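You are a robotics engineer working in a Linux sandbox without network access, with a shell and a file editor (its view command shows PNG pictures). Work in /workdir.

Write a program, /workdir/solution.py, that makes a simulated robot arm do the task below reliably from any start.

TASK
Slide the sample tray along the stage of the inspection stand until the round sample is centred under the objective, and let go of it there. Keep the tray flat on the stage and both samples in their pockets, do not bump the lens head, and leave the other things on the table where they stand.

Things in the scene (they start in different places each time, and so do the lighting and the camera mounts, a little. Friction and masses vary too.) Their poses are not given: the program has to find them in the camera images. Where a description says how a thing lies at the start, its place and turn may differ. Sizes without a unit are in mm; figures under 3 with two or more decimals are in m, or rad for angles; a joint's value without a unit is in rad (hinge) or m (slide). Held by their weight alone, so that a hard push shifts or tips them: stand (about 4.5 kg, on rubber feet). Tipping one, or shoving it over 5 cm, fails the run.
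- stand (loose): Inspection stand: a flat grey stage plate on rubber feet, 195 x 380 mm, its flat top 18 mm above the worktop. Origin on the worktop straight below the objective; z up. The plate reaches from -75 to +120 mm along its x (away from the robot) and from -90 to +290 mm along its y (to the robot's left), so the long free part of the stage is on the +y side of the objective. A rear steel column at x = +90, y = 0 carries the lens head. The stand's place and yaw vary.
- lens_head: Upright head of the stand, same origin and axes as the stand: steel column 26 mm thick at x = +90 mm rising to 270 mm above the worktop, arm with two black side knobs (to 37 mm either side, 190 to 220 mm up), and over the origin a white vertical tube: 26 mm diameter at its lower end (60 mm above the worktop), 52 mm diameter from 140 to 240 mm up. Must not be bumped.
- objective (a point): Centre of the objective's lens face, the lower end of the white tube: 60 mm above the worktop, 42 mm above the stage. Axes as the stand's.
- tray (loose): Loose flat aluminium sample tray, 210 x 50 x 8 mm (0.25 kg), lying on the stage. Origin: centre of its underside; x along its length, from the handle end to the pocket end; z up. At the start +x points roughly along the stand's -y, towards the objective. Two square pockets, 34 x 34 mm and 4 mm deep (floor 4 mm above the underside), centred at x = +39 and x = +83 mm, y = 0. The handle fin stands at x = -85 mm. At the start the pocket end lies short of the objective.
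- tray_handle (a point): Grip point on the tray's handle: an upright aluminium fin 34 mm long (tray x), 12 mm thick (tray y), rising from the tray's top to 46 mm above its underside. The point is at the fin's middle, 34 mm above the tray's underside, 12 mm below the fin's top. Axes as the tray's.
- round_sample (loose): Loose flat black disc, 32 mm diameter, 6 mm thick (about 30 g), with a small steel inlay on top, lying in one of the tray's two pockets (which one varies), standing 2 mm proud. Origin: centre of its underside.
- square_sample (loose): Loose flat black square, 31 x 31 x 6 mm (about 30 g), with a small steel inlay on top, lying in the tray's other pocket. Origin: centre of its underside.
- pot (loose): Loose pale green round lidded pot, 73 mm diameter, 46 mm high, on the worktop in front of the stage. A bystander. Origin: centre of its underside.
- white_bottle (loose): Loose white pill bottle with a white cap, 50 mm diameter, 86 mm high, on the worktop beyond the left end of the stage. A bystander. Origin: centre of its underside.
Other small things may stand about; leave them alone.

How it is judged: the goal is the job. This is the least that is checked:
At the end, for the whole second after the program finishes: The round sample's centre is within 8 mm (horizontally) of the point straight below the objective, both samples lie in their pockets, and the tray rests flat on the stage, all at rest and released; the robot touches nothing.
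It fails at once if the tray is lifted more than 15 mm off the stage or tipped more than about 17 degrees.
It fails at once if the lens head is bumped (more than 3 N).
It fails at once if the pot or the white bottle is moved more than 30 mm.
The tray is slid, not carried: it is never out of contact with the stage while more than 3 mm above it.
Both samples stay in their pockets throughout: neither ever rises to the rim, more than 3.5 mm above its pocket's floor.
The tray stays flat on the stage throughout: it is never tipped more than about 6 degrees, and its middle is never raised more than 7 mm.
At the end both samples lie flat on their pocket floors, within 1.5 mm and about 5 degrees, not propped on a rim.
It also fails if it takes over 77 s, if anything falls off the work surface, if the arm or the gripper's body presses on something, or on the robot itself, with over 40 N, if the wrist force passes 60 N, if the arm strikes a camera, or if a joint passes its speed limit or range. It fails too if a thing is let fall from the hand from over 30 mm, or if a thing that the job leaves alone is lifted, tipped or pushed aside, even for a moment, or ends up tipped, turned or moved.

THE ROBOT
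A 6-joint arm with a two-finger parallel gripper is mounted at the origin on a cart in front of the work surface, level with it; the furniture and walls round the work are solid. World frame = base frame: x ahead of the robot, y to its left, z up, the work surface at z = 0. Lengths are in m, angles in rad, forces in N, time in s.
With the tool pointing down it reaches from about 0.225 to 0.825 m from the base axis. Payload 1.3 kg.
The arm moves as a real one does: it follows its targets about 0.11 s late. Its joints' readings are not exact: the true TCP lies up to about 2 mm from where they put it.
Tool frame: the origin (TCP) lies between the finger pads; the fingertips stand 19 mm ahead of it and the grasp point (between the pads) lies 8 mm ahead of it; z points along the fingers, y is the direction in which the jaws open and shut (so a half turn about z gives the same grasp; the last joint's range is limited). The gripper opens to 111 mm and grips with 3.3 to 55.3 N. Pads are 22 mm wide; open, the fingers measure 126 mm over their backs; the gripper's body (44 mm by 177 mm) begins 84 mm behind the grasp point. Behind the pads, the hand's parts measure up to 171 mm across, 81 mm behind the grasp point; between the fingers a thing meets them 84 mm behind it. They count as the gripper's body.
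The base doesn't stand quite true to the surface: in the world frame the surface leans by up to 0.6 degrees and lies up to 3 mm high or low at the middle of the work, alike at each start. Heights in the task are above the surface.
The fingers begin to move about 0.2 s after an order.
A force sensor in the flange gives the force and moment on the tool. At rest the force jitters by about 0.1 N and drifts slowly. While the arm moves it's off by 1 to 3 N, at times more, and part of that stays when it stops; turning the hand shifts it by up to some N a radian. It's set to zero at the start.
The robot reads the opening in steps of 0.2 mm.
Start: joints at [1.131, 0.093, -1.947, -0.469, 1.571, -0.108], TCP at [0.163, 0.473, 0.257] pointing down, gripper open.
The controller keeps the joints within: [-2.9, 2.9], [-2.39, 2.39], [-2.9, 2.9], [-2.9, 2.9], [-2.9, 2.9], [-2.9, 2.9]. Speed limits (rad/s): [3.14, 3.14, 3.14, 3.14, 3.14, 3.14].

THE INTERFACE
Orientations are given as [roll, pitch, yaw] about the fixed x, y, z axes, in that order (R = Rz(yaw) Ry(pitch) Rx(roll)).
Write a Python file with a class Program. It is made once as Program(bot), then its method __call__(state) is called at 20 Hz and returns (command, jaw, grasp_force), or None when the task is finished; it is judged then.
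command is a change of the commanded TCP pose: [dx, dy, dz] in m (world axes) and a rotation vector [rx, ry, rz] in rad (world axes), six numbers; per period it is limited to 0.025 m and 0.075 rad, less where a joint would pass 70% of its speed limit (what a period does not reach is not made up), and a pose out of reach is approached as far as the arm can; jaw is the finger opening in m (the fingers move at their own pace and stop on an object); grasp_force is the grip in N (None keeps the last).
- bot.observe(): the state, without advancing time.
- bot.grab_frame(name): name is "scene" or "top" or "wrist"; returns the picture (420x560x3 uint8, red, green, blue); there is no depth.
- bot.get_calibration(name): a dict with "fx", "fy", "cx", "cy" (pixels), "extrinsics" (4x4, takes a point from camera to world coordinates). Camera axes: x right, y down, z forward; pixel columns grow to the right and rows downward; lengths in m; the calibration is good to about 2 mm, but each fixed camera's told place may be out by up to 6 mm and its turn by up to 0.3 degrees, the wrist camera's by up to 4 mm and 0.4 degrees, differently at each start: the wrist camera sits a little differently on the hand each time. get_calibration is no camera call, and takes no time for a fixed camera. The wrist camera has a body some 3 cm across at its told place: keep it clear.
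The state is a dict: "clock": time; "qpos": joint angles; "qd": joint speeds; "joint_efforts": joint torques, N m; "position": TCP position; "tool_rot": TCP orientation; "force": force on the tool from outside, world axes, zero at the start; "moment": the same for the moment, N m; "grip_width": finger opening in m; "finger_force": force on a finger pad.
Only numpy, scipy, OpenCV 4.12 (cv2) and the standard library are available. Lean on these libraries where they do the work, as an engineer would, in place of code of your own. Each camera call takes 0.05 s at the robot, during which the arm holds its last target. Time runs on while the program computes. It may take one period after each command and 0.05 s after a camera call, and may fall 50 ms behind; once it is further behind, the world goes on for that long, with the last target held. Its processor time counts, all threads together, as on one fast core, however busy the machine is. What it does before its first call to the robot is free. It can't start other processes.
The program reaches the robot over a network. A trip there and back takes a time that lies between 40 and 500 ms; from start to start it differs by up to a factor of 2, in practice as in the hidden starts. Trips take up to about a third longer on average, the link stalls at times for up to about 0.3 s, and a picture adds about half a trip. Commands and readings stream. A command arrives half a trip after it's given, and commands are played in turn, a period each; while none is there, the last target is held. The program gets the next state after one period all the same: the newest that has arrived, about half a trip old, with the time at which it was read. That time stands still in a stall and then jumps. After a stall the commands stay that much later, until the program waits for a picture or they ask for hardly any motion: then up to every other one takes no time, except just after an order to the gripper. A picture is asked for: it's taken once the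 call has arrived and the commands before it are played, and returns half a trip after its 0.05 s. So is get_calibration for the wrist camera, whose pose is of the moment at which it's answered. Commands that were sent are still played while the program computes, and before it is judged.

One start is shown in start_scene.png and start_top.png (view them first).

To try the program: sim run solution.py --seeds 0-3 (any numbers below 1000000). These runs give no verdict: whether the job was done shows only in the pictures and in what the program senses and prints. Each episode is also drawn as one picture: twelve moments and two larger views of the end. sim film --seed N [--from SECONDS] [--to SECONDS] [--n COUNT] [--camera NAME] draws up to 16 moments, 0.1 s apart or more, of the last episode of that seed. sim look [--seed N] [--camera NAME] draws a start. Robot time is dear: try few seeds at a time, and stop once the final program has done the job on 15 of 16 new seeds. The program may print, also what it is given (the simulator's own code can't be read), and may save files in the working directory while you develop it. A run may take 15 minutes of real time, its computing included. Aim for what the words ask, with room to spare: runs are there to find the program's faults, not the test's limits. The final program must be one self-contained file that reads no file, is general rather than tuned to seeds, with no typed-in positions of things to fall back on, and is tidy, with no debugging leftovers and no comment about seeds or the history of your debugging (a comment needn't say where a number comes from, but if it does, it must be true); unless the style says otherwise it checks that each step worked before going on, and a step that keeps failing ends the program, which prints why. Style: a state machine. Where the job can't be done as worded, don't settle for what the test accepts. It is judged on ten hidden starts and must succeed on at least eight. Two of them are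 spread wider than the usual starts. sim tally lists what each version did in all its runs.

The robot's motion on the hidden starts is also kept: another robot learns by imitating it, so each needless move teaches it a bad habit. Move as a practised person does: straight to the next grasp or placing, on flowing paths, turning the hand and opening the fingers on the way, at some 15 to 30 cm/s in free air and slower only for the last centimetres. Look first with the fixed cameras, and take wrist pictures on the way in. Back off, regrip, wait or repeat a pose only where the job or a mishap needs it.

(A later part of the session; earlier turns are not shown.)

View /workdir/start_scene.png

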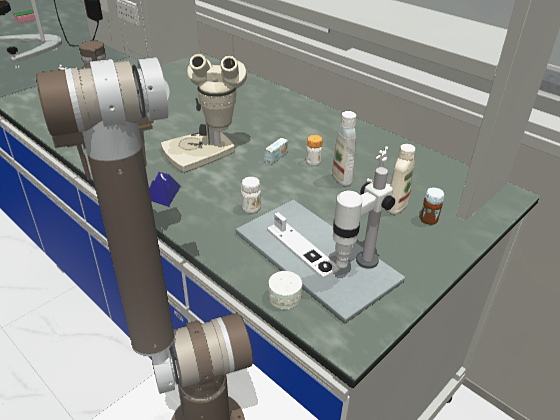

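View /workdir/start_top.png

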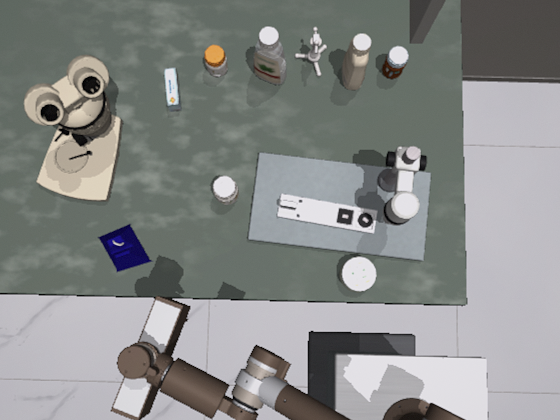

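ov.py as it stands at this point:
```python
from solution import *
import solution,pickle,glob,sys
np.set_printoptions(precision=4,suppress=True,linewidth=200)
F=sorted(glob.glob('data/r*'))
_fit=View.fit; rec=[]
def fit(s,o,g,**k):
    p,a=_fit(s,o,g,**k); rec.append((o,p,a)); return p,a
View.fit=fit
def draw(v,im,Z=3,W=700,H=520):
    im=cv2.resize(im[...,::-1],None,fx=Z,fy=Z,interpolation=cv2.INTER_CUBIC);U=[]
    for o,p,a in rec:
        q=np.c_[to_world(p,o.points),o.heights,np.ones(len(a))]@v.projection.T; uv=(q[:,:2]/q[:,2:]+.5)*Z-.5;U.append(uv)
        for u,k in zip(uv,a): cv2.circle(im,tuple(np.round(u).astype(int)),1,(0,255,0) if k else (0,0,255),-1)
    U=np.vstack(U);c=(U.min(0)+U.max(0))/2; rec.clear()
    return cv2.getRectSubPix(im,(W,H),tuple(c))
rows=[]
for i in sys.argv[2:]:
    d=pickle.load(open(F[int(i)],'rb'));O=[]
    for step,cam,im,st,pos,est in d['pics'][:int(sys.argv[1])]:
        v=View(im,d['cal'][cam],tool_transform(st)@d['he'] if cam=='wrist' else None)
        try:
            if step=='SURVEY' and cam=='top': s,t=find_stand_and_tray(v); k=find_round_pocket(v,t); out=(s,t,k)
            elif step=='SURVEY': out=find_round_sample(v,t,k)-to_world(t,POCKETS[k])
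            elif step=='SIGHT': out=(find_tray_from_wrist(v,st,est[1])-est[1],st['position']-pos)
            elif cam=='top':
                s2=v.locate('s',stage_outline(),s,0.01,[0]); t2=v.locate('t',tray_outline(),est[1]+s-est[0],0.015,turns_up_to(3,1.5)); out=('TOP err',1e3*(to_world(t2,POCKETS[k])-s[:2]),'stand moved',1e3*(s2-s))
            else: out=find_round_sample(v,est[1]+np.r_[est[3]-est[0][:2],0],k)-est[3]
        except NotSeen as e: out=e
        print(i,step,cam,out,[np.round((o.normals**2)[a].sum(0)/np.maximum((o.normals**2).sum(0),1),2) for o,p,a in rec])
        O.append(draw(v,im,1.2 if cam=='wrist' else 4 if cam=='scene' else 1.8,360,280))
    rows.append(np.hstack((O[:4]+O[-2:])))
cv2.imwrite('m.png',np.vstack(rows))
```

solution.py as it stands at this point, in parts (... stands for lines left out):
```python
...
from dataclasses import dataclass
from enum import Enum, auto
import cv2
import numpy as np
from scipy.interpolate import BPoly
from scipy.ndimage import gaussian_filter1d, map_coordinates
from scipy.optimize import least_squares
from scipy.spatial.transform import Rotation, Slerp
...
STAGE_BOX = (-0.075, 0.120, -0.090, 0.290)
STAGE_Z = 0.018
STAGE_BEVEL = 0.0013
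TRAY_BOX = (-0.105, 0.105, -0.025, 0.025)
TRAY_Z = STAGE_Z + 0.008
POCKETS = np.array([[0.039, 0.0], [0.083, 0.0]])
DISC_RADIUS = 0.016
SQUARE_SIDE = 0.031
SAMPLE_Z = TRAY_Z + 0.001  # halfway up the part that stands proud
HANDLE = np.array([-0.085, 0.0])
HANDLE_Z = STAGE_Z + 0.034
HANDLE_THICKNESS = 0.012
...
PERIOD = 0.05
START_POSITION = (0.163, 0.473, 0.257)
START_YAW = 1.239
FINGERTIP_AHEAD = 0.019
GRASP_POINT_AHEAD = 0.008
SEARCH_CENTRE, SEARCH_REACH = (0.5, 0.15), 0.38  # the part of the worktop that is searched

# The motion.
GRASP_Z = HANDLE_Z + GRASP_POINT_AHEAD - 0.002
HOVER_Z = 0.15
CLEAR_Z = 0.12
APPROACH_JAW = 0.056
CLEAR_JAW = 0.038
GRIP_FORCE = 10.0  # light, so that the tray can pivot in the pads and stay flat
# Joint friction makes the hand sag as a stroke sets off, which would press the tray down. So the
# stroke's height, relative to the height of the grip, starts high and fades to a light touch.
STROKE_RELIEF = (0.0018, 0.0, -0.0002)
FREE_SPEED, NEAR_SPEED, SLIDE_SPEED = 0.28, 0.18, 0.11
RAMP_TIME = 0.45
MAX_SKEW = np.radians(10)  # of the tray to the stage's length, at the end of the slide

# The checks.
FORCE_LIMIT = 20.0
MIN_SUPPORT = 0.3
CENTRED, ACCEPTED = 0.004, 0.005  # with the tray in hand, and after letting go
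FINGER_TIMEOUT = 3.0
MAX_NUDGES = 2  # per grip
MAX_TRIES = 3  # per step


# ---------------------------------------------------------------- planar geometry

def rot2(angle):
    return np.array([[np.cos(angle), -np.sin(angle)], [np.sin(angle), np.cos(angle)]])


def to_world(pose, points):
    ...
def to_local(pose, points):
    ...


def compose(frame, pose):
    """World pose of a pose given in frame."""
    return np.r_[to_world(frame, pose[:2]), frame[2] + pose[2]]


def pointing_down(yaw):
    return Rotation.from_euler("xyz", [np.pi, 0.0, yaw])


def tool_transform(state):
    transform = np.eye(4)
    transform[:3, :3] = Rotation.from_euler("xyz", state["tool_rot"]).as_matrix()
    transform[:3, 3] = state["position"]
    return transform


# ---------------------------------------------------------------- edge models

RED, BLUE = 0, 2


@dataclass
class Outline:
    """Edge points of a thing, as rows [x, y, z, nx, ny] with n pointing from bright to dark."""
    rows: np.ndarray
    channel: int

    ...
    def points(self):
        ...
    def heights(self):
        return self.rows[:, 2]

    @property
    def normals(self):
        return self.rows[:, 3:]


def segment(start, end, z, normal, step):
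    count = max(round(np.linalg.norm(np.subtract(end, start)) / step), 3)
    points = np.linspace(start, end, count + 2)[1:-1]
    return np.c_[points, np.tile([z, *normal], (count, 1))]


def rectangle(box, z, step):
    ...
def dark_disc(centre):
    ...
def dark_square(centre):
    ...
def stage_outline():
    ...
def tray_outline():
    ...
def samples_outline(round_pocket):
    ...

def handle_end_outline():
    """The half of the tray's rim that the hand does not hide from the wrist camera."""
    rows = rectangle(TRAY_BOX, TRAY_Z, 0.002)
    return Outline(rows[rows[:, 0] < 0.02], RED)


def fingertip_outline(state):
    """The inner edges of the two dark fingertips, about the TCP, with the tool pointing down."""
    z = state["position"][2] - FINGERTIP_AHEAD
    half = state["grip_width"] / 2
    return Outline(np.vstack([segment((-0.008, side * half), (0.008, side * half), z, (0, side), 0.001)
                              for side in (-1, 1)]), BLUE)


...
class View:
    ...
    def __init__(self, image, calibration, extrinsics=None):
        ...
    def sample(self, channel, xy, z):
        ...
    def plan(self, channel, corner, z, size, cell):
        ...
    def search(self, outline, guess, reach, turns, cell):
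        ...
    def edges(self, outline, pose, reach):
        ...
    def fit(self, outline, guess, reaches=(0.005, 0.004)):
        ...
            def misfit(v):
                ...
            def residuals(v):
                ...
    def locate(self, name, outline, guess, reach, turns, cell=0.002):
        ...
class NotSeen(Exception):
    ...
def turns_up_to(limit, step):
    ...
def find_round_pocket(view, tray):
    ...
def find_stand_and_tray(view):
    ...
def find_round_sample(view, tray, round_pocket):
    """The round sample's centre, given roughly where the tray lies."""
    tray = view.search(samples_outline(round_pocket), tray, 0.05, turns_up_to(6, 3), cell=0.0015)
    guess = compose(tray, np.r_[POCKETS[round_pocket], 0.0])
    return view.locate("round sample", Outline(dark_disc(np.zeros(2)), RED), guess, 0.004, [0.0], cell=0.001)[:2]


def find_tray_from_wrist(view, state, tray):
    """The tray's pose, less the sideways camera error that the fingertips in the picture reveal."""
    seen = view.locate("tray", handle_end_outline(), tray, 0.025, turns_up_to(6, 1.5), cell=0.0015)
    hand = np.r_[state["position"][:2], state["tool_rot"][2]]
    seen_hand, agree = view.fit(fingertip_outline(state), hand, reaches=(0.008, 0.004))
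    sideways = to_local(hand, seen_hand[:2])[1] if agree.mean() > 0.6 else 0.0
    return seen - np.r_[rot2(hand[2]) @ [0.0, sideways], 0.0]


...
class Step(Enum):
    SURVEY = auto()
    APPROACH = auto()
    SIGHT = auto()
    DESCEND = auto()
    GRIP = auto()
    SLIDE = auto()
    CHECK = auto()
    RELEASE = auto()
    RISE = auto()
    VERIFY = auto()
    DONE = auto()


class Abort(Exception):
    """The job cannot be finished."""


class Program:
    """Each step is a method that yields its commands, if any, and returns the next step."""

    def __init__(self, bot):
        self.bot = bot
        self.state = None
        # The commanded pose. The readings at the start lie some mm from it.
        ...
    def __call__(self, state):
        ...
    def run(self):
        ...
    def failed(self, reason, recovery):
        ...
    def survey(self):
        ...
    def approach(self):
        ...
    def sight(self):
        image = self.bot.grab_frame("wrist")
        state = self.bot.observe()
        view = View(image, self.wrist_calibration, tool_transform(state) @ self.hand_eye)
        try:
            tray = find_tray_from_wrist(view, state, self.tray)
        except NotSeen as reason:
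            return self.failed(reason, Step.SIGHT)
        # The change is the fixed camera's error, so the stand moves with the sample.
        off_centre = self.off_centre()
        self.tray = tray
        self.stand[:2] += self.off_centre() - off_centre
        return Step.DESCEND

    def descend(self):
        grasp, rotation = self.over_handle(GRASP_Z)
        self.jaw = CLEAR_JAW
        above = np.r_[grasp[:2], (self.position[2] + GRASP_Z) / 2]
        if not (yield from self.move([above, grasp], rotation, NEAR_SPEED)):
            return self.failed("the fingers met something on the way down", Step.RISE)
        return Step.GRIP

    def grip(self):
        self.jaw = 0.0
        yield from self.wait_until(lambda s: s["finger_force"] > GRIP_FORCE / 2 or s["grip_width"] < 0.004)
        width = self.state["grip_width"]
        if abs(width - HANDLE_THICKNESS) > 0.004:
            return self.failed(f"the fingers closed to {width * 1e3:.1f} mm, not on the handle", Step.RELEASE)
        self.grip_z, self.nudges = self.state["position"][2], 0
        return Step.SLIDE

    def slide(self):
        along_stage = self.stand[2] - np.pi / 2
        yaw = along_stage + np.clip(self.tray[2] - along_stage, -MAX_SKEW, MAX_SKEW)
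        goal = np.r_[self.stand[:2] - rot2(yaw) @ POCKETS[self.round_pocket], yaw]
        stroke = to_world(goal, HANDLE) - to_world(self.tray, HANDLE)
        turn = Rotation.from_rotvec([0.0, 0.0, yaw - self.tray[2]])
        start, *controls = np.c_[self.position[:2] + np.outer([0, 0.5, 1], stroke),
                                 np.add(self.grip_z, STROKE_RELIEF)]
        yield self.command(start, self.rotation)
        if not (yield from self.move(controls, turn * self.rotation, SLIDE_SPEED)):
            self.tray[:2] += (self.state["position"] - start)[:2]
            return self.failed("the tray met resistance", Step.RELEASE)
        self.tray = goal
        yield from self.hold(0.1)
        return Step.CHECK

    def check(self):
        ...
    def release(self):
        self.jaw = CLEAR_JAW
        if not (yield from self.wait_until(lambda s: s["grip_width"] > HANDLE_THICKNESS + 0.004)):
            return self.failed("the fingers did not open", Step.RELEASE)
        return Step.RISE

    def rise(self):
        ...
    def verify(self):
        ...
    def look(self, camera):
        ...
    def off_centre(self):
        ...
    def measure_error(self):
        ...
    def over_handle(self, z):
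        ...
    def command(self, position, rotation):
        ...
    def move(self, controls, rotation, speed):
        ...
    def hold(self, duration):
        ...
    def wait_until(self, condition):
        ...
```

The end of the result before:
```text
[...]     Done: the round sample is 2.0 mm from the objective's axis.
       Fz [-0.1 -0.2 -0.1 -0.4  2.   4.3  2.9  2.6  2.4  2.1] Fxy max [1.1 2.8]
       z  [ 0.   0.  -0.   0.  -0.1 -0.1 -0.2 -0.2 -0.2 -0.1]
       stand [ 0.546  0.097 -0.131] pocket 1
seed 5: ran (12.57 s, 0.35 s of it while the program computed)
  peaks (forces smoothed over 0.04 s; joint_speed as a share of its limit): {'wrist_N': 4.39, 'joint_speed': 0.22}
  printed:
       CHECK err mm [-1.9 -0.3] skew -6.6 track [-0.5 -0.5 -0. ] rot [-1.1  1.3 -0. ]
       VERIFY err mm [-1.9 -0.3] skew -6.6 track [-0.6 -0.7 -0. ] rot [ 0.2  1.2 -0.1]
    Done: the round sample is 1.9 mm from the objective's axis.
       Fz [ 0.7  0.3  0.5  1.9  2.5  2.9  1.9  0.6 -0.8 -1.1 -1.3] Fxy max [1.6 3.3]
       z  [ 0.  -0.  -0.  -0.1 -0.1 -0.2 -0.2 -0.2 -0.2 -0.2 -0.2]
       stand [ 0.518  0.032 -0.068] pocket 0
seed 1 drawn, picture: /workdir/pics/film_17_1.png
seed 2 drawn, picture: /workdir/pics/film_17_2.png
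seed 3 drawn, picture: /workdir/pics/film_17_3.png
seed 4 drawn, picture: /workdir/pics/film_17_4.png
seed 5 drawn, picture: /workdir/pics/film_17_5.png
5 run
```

```bash
cd /workdir; sed -i "s/'stand moved',1e3\*(s2-s))/'stand moved',1e3*(s2-s),'yaw chg',1e3*(t2[2]-t[2]))/" ov.py; python3 ov.py 20 0 1 2 3 4; python3 - <<'E'
import pickle,glob,numpy as np
np.set_printoptions(precision=1,suppress=True,linewidth=200)
for f in sorted(glob.glob('data/r*')):
    d=pickle.load(open(f,'rb'));L=d['log']
    i=[j for j,(ph,s,p) in enumerate(L) if s['finger_force']>3][0]
    print(f)
    for ph,s,p in L[i-3:i+2]: print('  ',1e3*(s['position']-L[i-3][2]),s['force']-L[i-4][1]['force'],100*s['moment'],round(1e3*(s['tool_rot'][2]-L[i-4][1]['tool_rot'][2]),1),round(s['grip_width']*1e3,1))
E
```

View /workdir/m.png

```text
0 SURVEY top (array([0.5301, 0.1002, 0.0267]), array([ 0.517 ,  0.2415, -1.6333]), 0) [array([0.85, 0.93]), array([0.87, 0.99])]
0 SURVEY scene [-0.0042  0.0029] [array([0.74, 0.83])]
0 SIGHT wrist (array([-0.0035,  0.0045, -0.001 ]), array([ 0.0009, -0.0017,  0.0015])) [array([1.  , 0.98]), array([0., 1.])]
0 CHECK scene [-0.002  -0.0019] [array([0.85, 0.9 ])]
0 VERIFY scene [-0.002  -0.0019] [array([0.85, 0.9 ])]
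0 DONE top ('TOP err', array([-1.6345, -4.2355]), 'stand moved', array([ 0.1045, -0.0214,  0.6954]), 'yaw chg', np.float64(-9.81698714362289)) [array([0.62, 0.99]), array([0.48, 0.44])]
1 SURVEY top (array([0.4574, 0.0406, 0.1345]), array([ 0.4341,  0.1795, -1.4611]), 1) [array([0.9 , 0.94]), array([0.9 , 0.97])]
1 SURVEY scene [ 0.0042 -0.0087] [array([0.97, 0.9 ])]
1 SIGHT wrist (array([ 0.001 , -0.0078,  0.0038]), array([ 0.0007, -0.0015,  0.0011])) [array([0.92, 1.  ]), array([0.  , 0.97])]
1 CHECK scene [-0.0017 -0.0013] [array([0.81, 0.88])]
1 VERIFY scene [-0.001  -0.0015] [array([0.87, 0.88])]
1 DONE top ('TOP err', array([-1.3702, -1.3496]), 'stand moved', array([ 0.0264, -0.0351,  0.2297]), 'yaw chg', np.float64(9.593241590410528)) [array([0.73, 0.97]), array([0.55, 0.59])]
2 SURVEY top (array([ 0.5067,  0.0598, -0.1238]), array([ 0.5275,  0.2109, -1.8111]), 0) [array([0.82, 0.96]), array([0.91, 0.96])]
2 SURVEY scene [-0.0098  0.003 ] [array([0.87, 0.94])]
2 SIGHT wrist (array([-0.0089, -0.0024,  0.0016]), array([ 0.0005, -0.001 ,  0.0013])) [array([1., 1.]), array([0.  , 0.88])]
2 CHECK scene [-0.0031 -0.0014] [array([0.91, 0.91])]
2 VERIFY scene [-0.0031 -0.0013] [array([0.84, 0.91])]
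2 DONE top ('TOP err', array([-2.4037, -1.2765]), 'stand moved', array([ 0.0345, -0.0449,  0.2854]), 'yaw chg', np.float64(3.846114966357783)) [array([0.68, 0.93]), array([0.86, 0.43])]
3 SURVEY top (array([ 0.5425,  0.0968, -0.1307]), array([ 0.5632,  0.2347, -1.7865]), 1) [array([0.88, 0.95]), array([0.92, 0.96])]
3 SURVEY scene [-0.0001 -0.0014] [array([0.89, 0.93])]
3 SIGHT wrist (array([0.0028, 0.0005, 0.0092]), array([ 0.0007, -0.0004,  0.0016])) [array([1.  , 0.99]), array([0., 1.])]
3 CHECK scene [-0.0023 -0.0011] [array([1., 1.])]
3 VERIFY scene [-0.0018 -0.0009] [array([0.93, 0.95])]
3 DONE top ('TOP err', array([-0.4487, -1.3892]), 'stand moved', array([ 0.0267, -0.0026,  0.3506]), 'yaw chg', np.float64(59.173138454559734)) [array([0.72, 0.97]), array([0.37, 0.4 ])]
4 SURVEY top (array([ 0.5177,  0.0263, -0.068 ]), array([ 0.5174,  0.1659, -1.758 ]), 0) [array([0.86, 0.95]), array([0.9, 1. ])]
4 SURVEY scene [-0.0007 -0.0012] [array([0.89, 0.86])]
4 SIGHT wrist (array([-0.0003,  0.0055,  0.0035]), array([ 0.0009, -0.0022,  0.0019])) [array([1.  , 0.99]), array([0., 1.])]
4 CHECK scene [-0.0019 -0.0003] [array([0.9 , 0.85])]
4 VERIFY scene [-0.0019 -0.0003] [array([0.91, 0.91])]
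4 DONE top ('TOP err', array([-3.4913, -0.2138]), 'stand moved', array([-0.217 ,  0.0322, -0.6858]), 'yaw chg', np.float64(32.198862064612975)) [array([0.59, 1.  ]), array([0.84, 0.42])]
data/r1799217616219.pkl
   [-0.9  1.4  0.9] [ 0.1  0.1 -0.2] [ 0.3  1.5 -0. ] -0.1 30.5
   [-0.9  1.4  0.9] [ 0.1 -0.2  0. ] [-0.8  1.9 -1.7] -0.1 22.0
   [-0.7  1.3  0.9] [ 0.7  0.6 -0.1] [ 0.  -4.5  0.9] 0.2 14.3
   [-0.8  1.3  1.1] [-0.1 -0.1  0.4] [-3.8 10.5  1.2] 6.9 11.9
   [-0.7  1.3  1. ] [0.1 0.2 0.3] [-3.4  9.2  1.5] 6.4 12.1
data/r1799217616463.pkl
   [-0.6  0.9  0.7] [-0.2  0.4 -0.1] [-0.2 -0.5 -1.6] -1.4 30.5
   [-0.4  0.6  0.7] [-0.   0.6  0. ] [-0.2 -0.  -1.6] -2.0 25.9
   [-0.3  0.2  0.7] [-0.5  0.3 -0.1] [ 1.5 -2.7 -1.8] -2.8 17.0
   [0.1 0.1 1. ] [-0.2 -0.   0.9] [1.9 0.8 0.9] -1.7 11.9
   [0.1 0.  0.9] [-0.1  0.4  0.7] [4.1 9.9 2.8] -2.2 12.1
data/r1799217618583.pkl
   [-0.5  0.9  0.9] [ 0.  -0.2 -0.1] [-0.6  0.1 -1. ] -0.3 29.3
   [-0.5  0.9  0.9] [ 0.   0.1 -0. ] [-0.3  0.7 -0.4] -0.2 20.8
   [-0.   0.5  1. ] [ 1.4  0.4 -0.1] [  3.8 -12.2   0.3] 0.3 12.9
   [-0.2  0.5  1.1] [ 0.  -0.3  0.6] [-3.7 10.9  3. ] 6.8 12.1
   [-0.2  0.5  1.1] [ 0.1 -0.2  0.6] [-1.2  7.   5.6] 5.3 12.1
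data/r1799217619607.pkl
   [-0.9  1.6  0.9] [-0.4  0.1  0.1] [-2.5 -1.9  0.8] -1.2 31.5
   [-0.6  1.1  0.9] [0.  0.1 0.1] [-2.2 -2.5  0.9] -2.0 24.4
   [-0.1  0.6  1. ] [-0.   0.5  0.5] [-1.5 -0.5  0.1] -2.3 17.0
   [-0.   0.1  1.1] [-0.2 -0.7  0. ] [-1.   1.4  7.6] 6.9 12.1
   [0.1 0.1 1.1] [-0.3 -0.   0.1] [ 2.2 -1.1  4.5] 5.1 11.9
data/r1799217637859.pkl
   [-0.1  0.2  0.8] [ 0.  -0.3 -0. ] [-1.9  4.8 -0. ] -0.1 32.5
   [-0.1  0.2  0.8] [-0.3 -0.3 -0.1] [-1.3  1.6  1.9] -0.1 25.9
   [-0.1  0.2  0.8] [-0.1 -0.1 -0. ] [-3.4  3.3 -1.7] -0.0 18.2
   [0.1 0.  1. ] [-0.2 -1.   0.6] [-2.6 10.2  6.2] 7.8 11.9
   [0.2 0.1 1. ] [-0.  -0.8  1.5] [-8.  19.   5.8] 6.7 12.1
```

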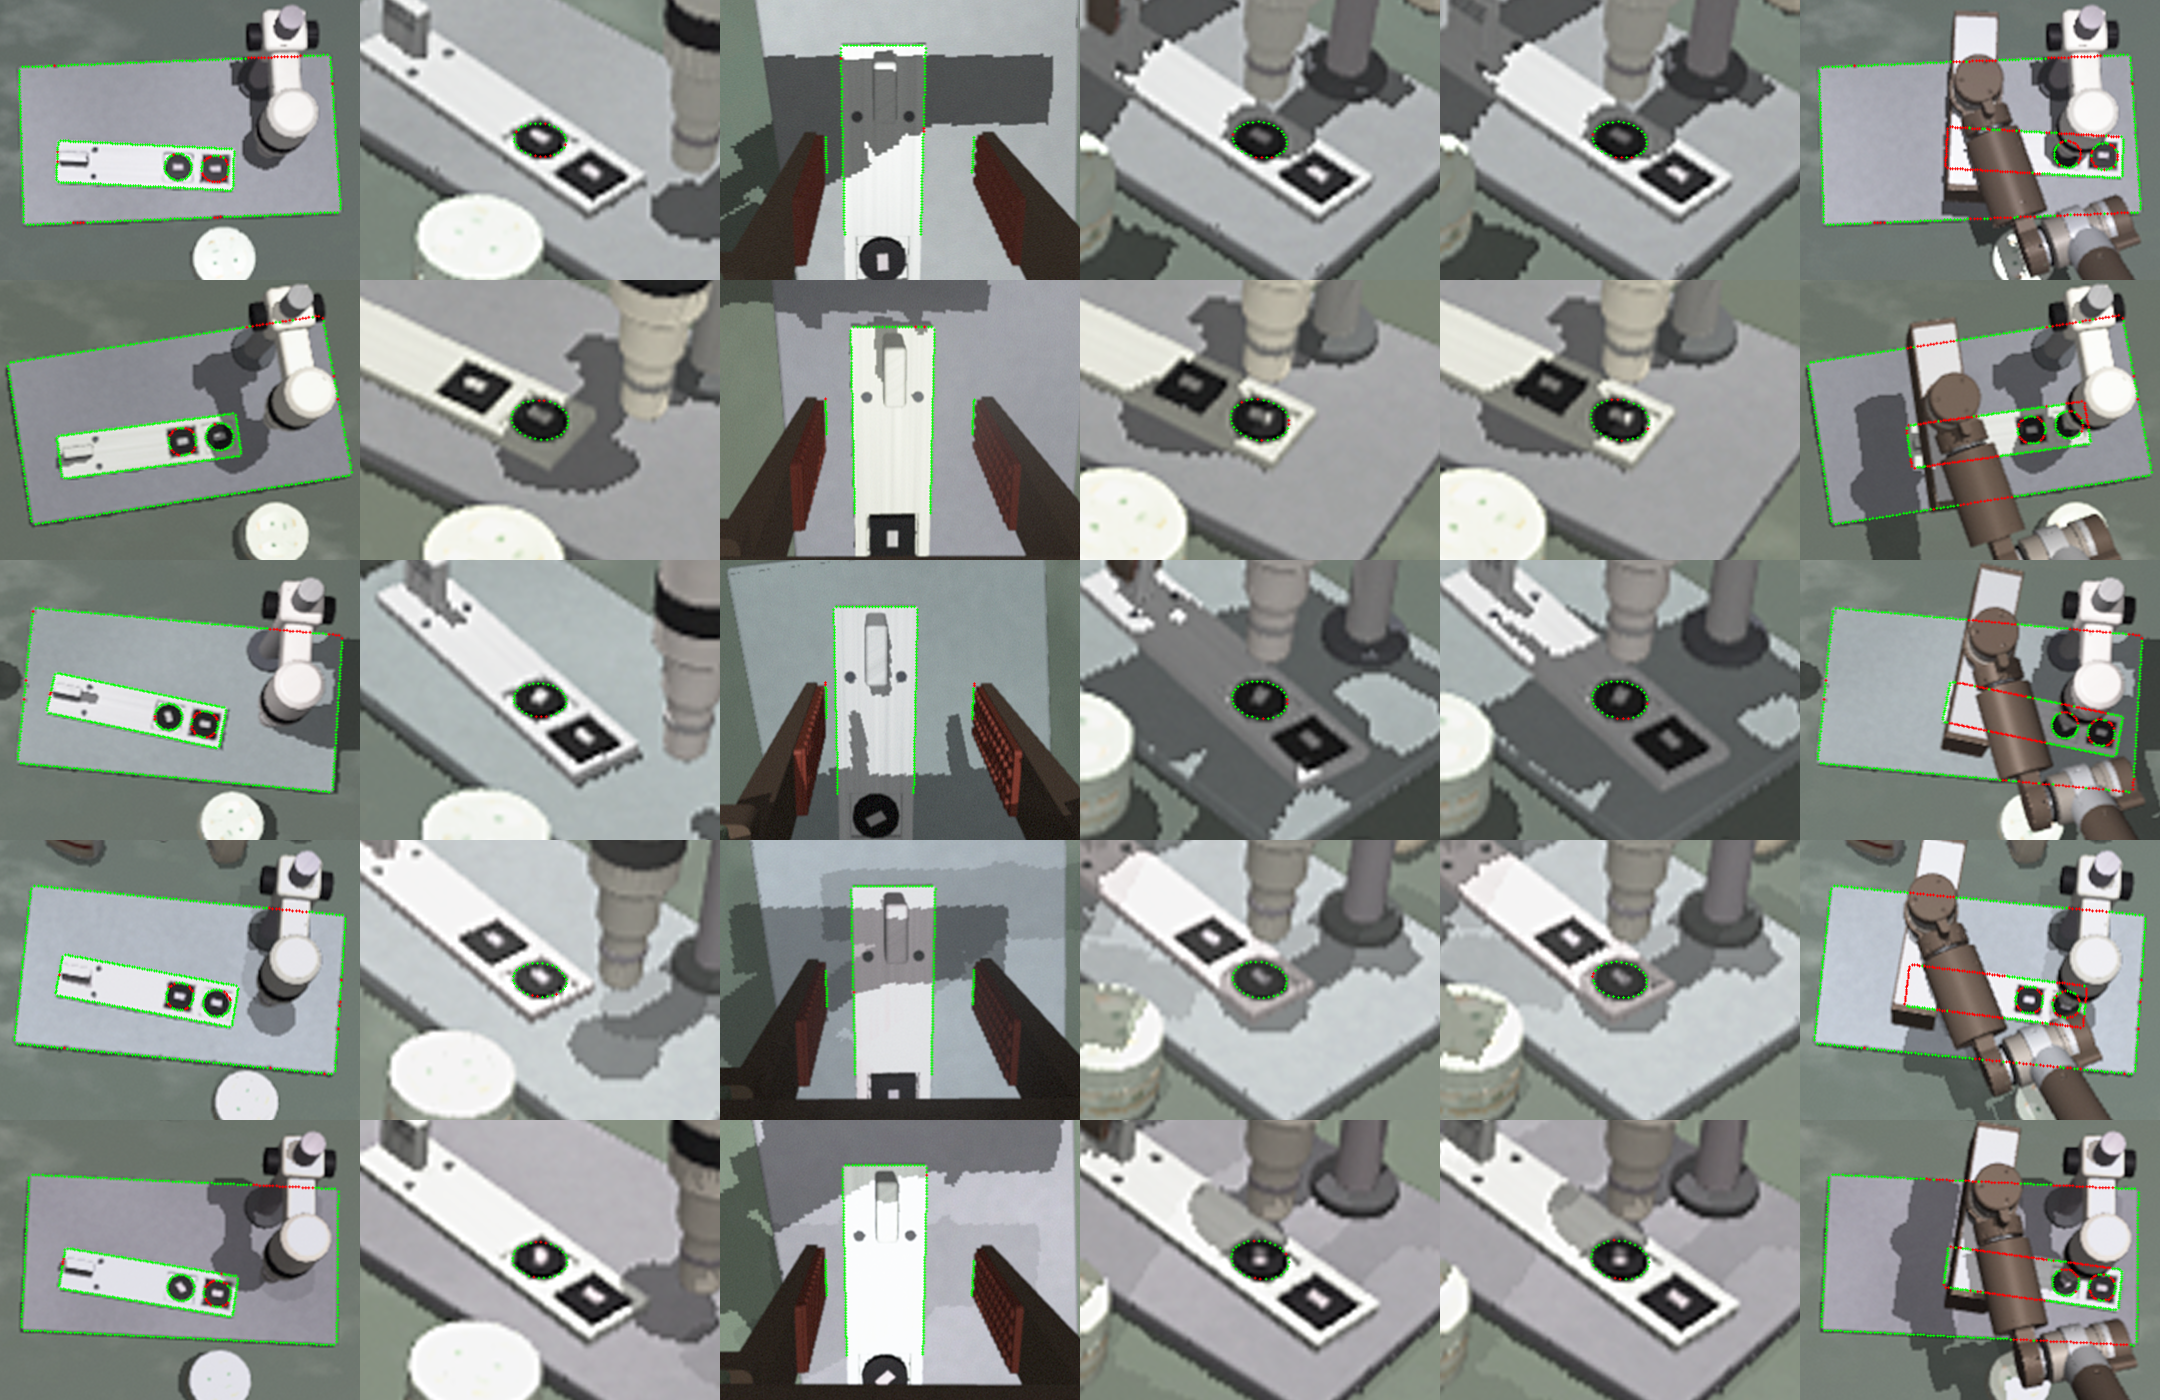

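```bash
cd /workdir; python3 - <<'E'
s=open('solution.py').read()
def sub(a,b,new):
    global s
    i=s.index(a); j=s.index(b,i); s=s[:i]+new+s[j:]
def rep(a,b):
    global s
    assert s.count(a)==1,a
    s=s.replace(a,b)
sub("def segment(","def fingertip_outline",'''def segment(start, end, z, normal):
    count = round(np.linalg.norm(np.subtract(end, start)) / EDGE_STEP)
    points = np.linspace(start, end, count + 2)[1:-1]
    return np.c_[points, np.tile([z, *normal], (count, 1))]


def rectangle(box, z):
    x0, x1, y0, y1 = box
    return np.vstack([segment((x0, y0), (x0, y1), z, (-1, 0)), segment((x1, y0), (x1, y1), z, (1, 0)),
                      segment((x0, y0), (x1, y0), z, (0, -1)), segment((x0, y1), (x1, y1), z, (0, 1))])


def dark_disc(centre):
    angles = np.arange(0, 2 * np.pi, EDGE_STEP / DISC_RADIUS)
    radial = np.c_[np.cos(angles), np.sin(angles)]
    return np.c_[centre + DISC_RADIUS * radial, np.full(len(angles), SAMPLE_Z), -radial]


def dark_square(centre):
    box = np.repeat(centre, 2) + SQUARE_SIDE / 2 * np.array([-1, 1, -1, 1])
    return rectangle(box, SAMPLE_Z) * [1, 1, 1, -1, -1]


def stage_outline():
    top_face = np.add(STAGE_BOX, STAGE_BEVEL * np.array([1, -1, 1, -1]))
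    return Outline(rectangle(top_face, STAGE_Z), BLUE)


def tray_outline():
    """The tray's rim and its samples; both count as discs, as they are not yet told apart."""
    return Outline(np.vstack([rectangle(TRAY_BOX, TRAY_Z), *map(dark_disc, POCKETS)]), RED)


def samples_outline(round_pocket):
    return Outline(np.vstack([dark_disc(POCKETS[round_pocket]), dark_square(POCKETS[1 - round_pocket])]), RED)


def handle_end_outline(round_pocket):
    """The rim and the sample that the hand does not hide from the wrist camera."""
    rows = np.vstack([rectangle(TRAY_BOX, TRAY_Z), samples_outline(round_pocket).rows])
    return Outline(rows[rows[:, 0] < POCKETS[:, 0].mean()], RED)


''')
rep("z, (0, side), 0.001)","z, (0, side))")
rep("RED, BLUE = 0, 2\n","RED, BLUE = 0, 2\nEDGE_STEP = 0.002\n")
rep("def find_tray_from_wrist(view, state, tray):","def find_tray_from_wrist(view, state, tray, round_pocket):")
rep("handle_end_outline(), tray","handle_end_outline(round_pocket), tray")
rep("find_tray_from_wrist(view, state, self.tray)","find_tray_from_wrist(view, state, self.tray, self.round_pocket)")
rep("HOVER_Z = 0.15","HOVER_Z = 0.17")
rep("0.28, 0.18, 0.11","0.28, 0.20, 0.11")
rep("        state = self.bot.observe()\n        view =","""        state = self.bot.observe()
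        if np.linalg.norm(state["position"] - self.position) > ARRIVED:
            return self.failed("the hand is not where it was sent", Step.SIGHT)
        view =""")
rep("MIN_SUPPORT = 0.3\n","MIN_SUPPORT = 0.3\nARRIVED = 0.012\nWIDTH_TOLERANCE = 0.004\n")
sub("    def grip(self)","    def slide",'''    def grip(self):
        self.jaw = 0.0
        yield from self.wait_until(lambda s: holds_handle(s) or s["grip_width"] < WIDTH_TOLERANCE)
        if not holds_handle(self.state):
            width = self.state["grip_width"]
            return self.failed(f"the fingers closed to {width * 1e3:.1f} mm, not on the handle", Step.RELEASE)
        # The hand grips a little off its commanded pose, and takes the tray along as it returns to it.
        along = to_local(self.tray, self.state["position"][:2])[0] - HANDLE[0]
        yaw = self.tray[2] - (Rotation.from_euler("xyz", self.state["tool_rot"]) * self.rotation.inv()).as_rotvec()[2]
        self.tray = pose_placing(HANDLE + [along, 0.0], self.position[:2], yaw)
        self.grip_z, self.nudges = self.state["position"][2], 0
        return Step.SLIDE

''')
rep("""        yaw = self.tray[2] - (Rotation.from_euler("xyz", self.state["tool_rot"]) * self.rotation.inv()).as_rotvec()[2]
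        self.tray = pose_placing(HANDLE + [along, 0.0], self.position[:2], yaw)
""","""        twist = (tool_rotation(self.state) * self.rotation.inv()).as_rotvec()[2]
        self.tray = pose_placing(HANDLE + [along, 0.0], self.position[:2], self.tray[2] - twist)
""")
rep("np.r_[self.stand[:2] - rot2(yaw) @ POCKETS[self.round_pocket], yaw]","pose_placing(POCKETS[self.round_pocket], self.stand[:2], yaw)")
rep("def pointing_down",'''def pose_placing(point, place, yaw):
    """The pose with this yaw that puts a point of the body at a place in the world."""
    return np.r_[place - rot2(yaw) @ point, yaw]


def pointing_down''')
rep("def tool_transform(state):","def tool_rotation(state):\n    return Rotation.from_euler(\"xyz\", state[\"tool_rot\"])\n\n\ndef tool_transform(state):")
rep("""Rotation.from_euler("xyz", state["tool_rot"]).as_matrix()""","tool_rotation(state).as_matrix()")
rep("class Program:",'''def holds_handle(state):
    return state["finger_force"] > GRIP_FORCE / 2 and abs(state["grip_width"] - HANDLE_THICKNESS) < WIDTH_TOLERANCE


class Program:''')
rep("HANDLE_THICKNESS + 0.004","HANDLE_THICKNESS + WIDTH_TOLERANCE")
rep("# ---------------------------------------------------------------- planar geometry","# ---------------------------------------------------------------- geometry")
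open('solution.py','w').write(s)
E
sed -i 's/find_tray_from_wrist(v,st,est\[1\])/find_tray_from_wrist(v,st,est[1],k)/' ov.py
python3 ov.py 20 0 1 2 3 4 | grep -e SIGHT -e SURVEY; mkdir -p old; mv data/r* old/; python3 mkdbg.py; sim run dbg.py --seeds 6-10;  python3 ov.py 20 0 1 2 3 4
```

View /workdir/m.png

```text
0 SURVEY top (array([0.5301, 0.1002, 0.0267]), array([ 0.517 ,  0.2414, -1.6333]), 0) [array([0.83, 0.92]), array([0.87, 0.99])]
0 SURVEY scene [-0.0042  0.003 ] [array([0.74, 0.79])]
0 SIGHT wrist (array([-0.0034,  0.0049, -0.0009]), array([ 0.0009, -0.0017,  0.0015])) [array([0.81, 0.98]), array([0., 1.])]
1 SURVEY top (array([0.4574, 0.0406, 0.1345]), array([ 0.4341,  0.1795, -1.4611]), 1) [array([0.88, 0.94]), array([0.9 , 0.95])]
1 SURVEY scene [ 0.0042 -0.0087] [array([0.97, 0.87])]
1 SIGHT wrist (array([ 0.0008, -0.0056,  0.0029]), array([ 0.0007, -0.0015,  0.0011])) [array([0.56, 0.97]), array([0., 1.])]
2 SURVEY top (array([ 0.5067,  0.0598, -0.1238]), array([ 0.5275,  0.2108, -1.8114]), 0) [array([0.82, 0.95]), array([0.91, 0.95])]
2 SURVEY scene [-0.0099  0.0031] [array([0.88, 0.92])]
2 SIGHT wrist (array([-0.0086, -0.0011,  0.0018]), array([ 0.0005, -0.001 ,  0.0013])) [array([0.87, 1.  ]), array([0.  , 0.88])]
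3 SURVEY top (array([ 0.5425,  0.0968, -0.1307]), array([ 0.5632,  0.2347, -1.7865]), 1) [array([0.85, 0.94]), array([0.92, 0.96])]
3 SURVEY scene [ 0.0001 -0.0013] [array([0.85, 0.91])]
3 SIGHT wrist the tray is not clear in the picture (edge support 0.30) [array([0.3 , 0.89])]
4 SURVEY top (array([ 0.5177,  0.0263, -0.068 ]), array([ 0.5174,  0.1659, -1.7578]), 0) [array([0.86, 0.95]), array([0.9, 1. ])]
4 SURVEY scene [-0.0006 -0.0011] [array([0.93, 0.91])]
4 SIGHT wrist (array([-0.    ,  0.0067,  0.0043]), array([ 0.0009, -0.0022,  0.0019])) [array([0.63, 0.89]), array([0., 1.])]
seed 6: ran (14.47 s, 0.31 s of it while the program computed)
  peaks (forces smoothed over 0.04 s; joint_speed as a share of its limit): {'wrist_N': 4.77, 'joint_speed': 0.23}
  printed:
       CHECK err mm [-0.2 -0.7] skew -2.6 track [-0.4 -0.4  0.1] rot [-0.7  1.  -0.1]
       VERIFY err mm [-0.4 -0.9] skew -2.6 track [-0.6 -0.5  0.1] rot [0.1 0.9 0.1]
    Done: the round sample is 1.0 mm from the objective's axis.
       Fz [ 3.6  1.   0.9  1.1  2.5  3.8  2.6  2.3  1.5 -0.5 -0.8 -1.2] Fxy max [1.8 2.6]
       z  [ 0.   0.   0.1  0.1  0.  -0.1 -0.1 -0.1 -0.1 -0.1 -0.1 -0.1]
       stand [ 0.536 -0.004 -0.035] pocket 0
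seed 7: ran (13.69 s, 0.17 s of it while the program computed)
  peaks (forces smoothed over 0.04 s; joint_speed as a share of its limit): {'wrist_N': 4.63, 'joint_speed': 0.24}
  printed:
       CHECK err mm [-1.3 -0.8] skew 4.8 track [-0.5 -0.6 -0. ] rot [-0.7  1.5 -1.3]
       VERIFY err mm [-0.6 -1.2] skew 4.8 track [-0.4 -0.8  0.1] rot [-0.3  0.8 -0.3]
    Done: the round sample is 1.3 mm from the objective's axis.
       Fz [ 0.4  1.   0.7  1.2  3.5  3.3  2.6  0.2 -0.4 -0.5] Fxy max [1.9 3.3]
       z  [ 0.  -0.1 -0.  -0.1 -0.1 -0.2 -0.2 -0.2 -0.2 -0.2]
       stand [ 0.521  0.046 -0.08 ] pocket 1
seed 8: ran (13.55 s, 0.26 s of it while the program computed)
  peaks (forces smoothed over 0.04 s; joint_speed as a share of its limit): {'wrist_N': 4.41, 'joint_speed': 0.27}
  printed:
       CHECK err mm [ 0.7 -0.7] skew -2.1 track [-0.5 -0.7 -0. ] rot [-1.7  1.   0.1]
       VERIFY err mm [ 0.7 -0.5] skew -2.1 track [-0.5 -0.5  0.2] rot [-0.3  0.5  0.2]
    Done: the round sample is 0.9 mm from the objective's axis.
       Fz [ 0.7  0.6  0.6  0.7  4.2  3.   2.1  1.  -1.3 -1.6 -1.9] Fxy max [0.7 2.4]
       z  [ 0.   0.   0.   0.  -0.1 -0.1 -0.2 -0.2 -0.2 -0.2 -0.1]
       stand [0.475 0.146 0.084] pocket 0
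seed 9: ran (14.32 s, 0.31 s of it while the program computed)
  peaks (forces smoothed over 0.04 s; joint_speed as a share of its limit): {'wrist_N': 4.77, 'joint_speed': 0.27}
  printed:
       CHECK err mm [-1.4 -1.8] skew 6.8 track [-0.5 -0.6 -0.1] rot [-1.5  1.1 -0.3]
       VERIFY err mm [-1.6 -1.9] skew 6.8 track [-0.4 -0.5  0.2] rot [-0.1  0.6 -0.3]
    Done: the round sample is 2.5 mm from the objective's axis.
       Fz [ 1.4  0.5  0.4  1.   2.   3.8  2.7  1.2  1.1 -1.2 -1.8 -2.  -2.2] Fxy max [1.4 3.5]
       z  [ 0.   0.   0.  -0.  -0.  -0.1 -0.1 -0.2 -0.2 -0.3 -0.3 -0.2 -0.2]
       stand [0.552 0.134 0.08 ] pocket 0
seed 10: ran (11.5 s, 0.2 s of it while the program computed)
  peaks (forces smoothed over 0.04 s; joint_speed as a share of its limit): {'wrist_N': 4.58, 'joint_speed': 0.24}
  printed:
       CHECK err mm [-0.9 -1.1] skew 5.1 track [-0.3 -0.5  0.2] rot [-0.2  0.9 -0.5]
       VERIFY err mm [-0.8 -1.2] skew 5.1 track [-0.7 -0.8 -0.2] rot [-0.8  1.2 -0.4]
    Done: the round sample is 1.5 mm from the objective's axis.
       Fz [2.5 1.  0.6 1.9 4.  3.4 2.5 2.3] Fxy max [1.6 1.6]
       z  [ 0.   0.   0.   0.  -0.1 -0.1 -0.1 -0. ]
       stand [ 0.529  0.043 -0.107] pocket 1
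seed 6 drawn, picture: /workdir/pics/film_22_6.png
seed 7 drawn, picture: /workdir/pics/film_22_7.png
seed 8 drawn, picture: /workdir/pics/film_22_8.png
seed 9 drawn, picture: /workdir/pics/film_22_9.png
seed 10 drawn, picture: /workdir/pics/film_22_10.png
5 run
0 SURVEY top (array([ 0.5251,  0.0478, -0.0799]), array([ 0.5331,  0.2059, -1.5689]), 1) [array([0.81, 0.94]), array([0.87, 1.  ])]
0 SURVEY scene [-0.0097 -0.0032] [array([0.79, 0.86])]
0 SIGHT wrist (array([-0.0047, -0.0016,  0.0041]), array([ 0.0007, -0.0015,  0.0013])) [array([0.72, 0.99]), array([0., 1.])]
0 CHECK scene [-0.0013 -0.0008] [array([0.89, 0.96])]
0 VERIFY scene [-0.0006 -0.0012] [array([0.9 , 0.94])]
0 DONE top ('TOP err', array([-0.2292, -0.8311]), 'stand moved', array([ 0.0975, -0.0362,  0.5691]), 'yaw chg', np.float64(9.801759653377928)) [array([0.62, 1.  ]), array([0.69, 0.6 ])]
1 SURVEY top (array([ 0.5398, -0.0044, -0.0346]), array([ 0.5552,  0.1443, -1.6502]), 0) [array([0.89, 0.94]), array([0.9, 1. ])]
1 SURVEY scene [0.0015 0.0061] [array([0.87, 0.85])]
1 SIGHT wrist (array([-0.0034,  0.0008,  0.0003]), array([ 0.0003, -0.0005,  0.0013])) [array([0.92, 0.99]), array([0., 1.])]
1 CHECK scene [-0.0002 -0.0007] [array([0.98, 0.98])]
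1 VERIFY scene [-0.0004 -0.0009] [array([0.95, 0.97])]
1 DONE top ('TOP err', array([-0.5372, -1.0364]), 'stand moved', array([ 0.38  , -0.0397,  1.7415]), 'yaw chg', np.float64(5.372835191654213)) [array([0.65, 1.  ]), array([0.67, 0.45])]
2 SURVEY top (array([0.5599, 0.1377, 0.0803]), array([ 0.5516,  0.2973, -1.3826]), 0) [array([0.81, 0.93]), array([0.93, 1.  ])]
2 SURVEY scene [-0.008   0.0037] [array([0.96, 0.93])]
2 SIGHT wrist (array([-0.0076, -0.0035,  0.004 ]), array([ 0.0001, -0.0002,  0.0014])) [array([0.81, 0.97]), array([0., 1.])]
2 CHECK scene [-0.0014 -0.0018] [array([0.83, 0.82])]
2 VERIFY scene [-0.0016 -0.0019] [array([0.86, 0.87])]
2 DONE top ('TOP err', array([-1.3325, -0.8449]), 'stand moved', array([ 0.1157, -0.0025,  0.5373]), 'yaw chg', np.float64(1.055772022625856)) [array([0.71, 1.  ]), array([0.82, 0.52])]
3 SURVEY top (array([0.4757, 0.1443, 0.0841]), array([ 0.4719,  0.2843, -1.5204]), 0) [array([0.87, 0.95]), array([0.93, 1.  ])]
3 SURVEY scene [0.0056 0.0004] [array([0.85, 0.88])]
3 SIGHT wrist (array([-0.001 ,  0.0012,  0.0016]), array([ 0.0007, -0.0011,  0.0015])) [array([0.87, 0.99]), array([0., 1.])]
3 CHECK scene [ 0.0007 -0.0007] [array([0.93, 0.92])]
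3 VERIFY scene [ 0.0007 -0.0005] [array([0.88, 0.89])]
3 DONE top ('TOP err', array([ 0.2163, -2.377 ]), 'stand moved', array([ 0.0334, -0.0042,  0.1335]), 'yaw chg', np.float64(-12.993885343098643)) [array([0.72, 1.  ]), array([0.45, 0.44])]
4 SURVEY top (array([ 0.5303,  0.0456, -0.1074]), array([ 0.5443,  0.1751, -1.5917]), 1) [array([0.84, 0.95]), array([0.9, 1. ])]
4 SURVEY scene [0.0053 0.0008] [array([0.89, 0.88])]
4 SIGHT wrist (array([-0.0021, -0.0029,  0.006 ]), array([ 0.0008, -0.0015,  0.0018])) [array([0.39, 0.99]), array([0., 1.])]
4 CHECK scene [-0.0009 -0.0011] [array([0.9, 0.9])]
4 VERIFY scene [-0.0008 -0.0012] [array([0.9, 0.9])]
4 DONE top ('TOP err', array([-0.8603, -0.8326]), 'stand moved', array([ 0.0537, -0.0061,  0.9298]), 'yaw chg', np.float64(-1.4492175414730912)) [array([0.58, 1.  ]), array([0.71, 0.53])]
```

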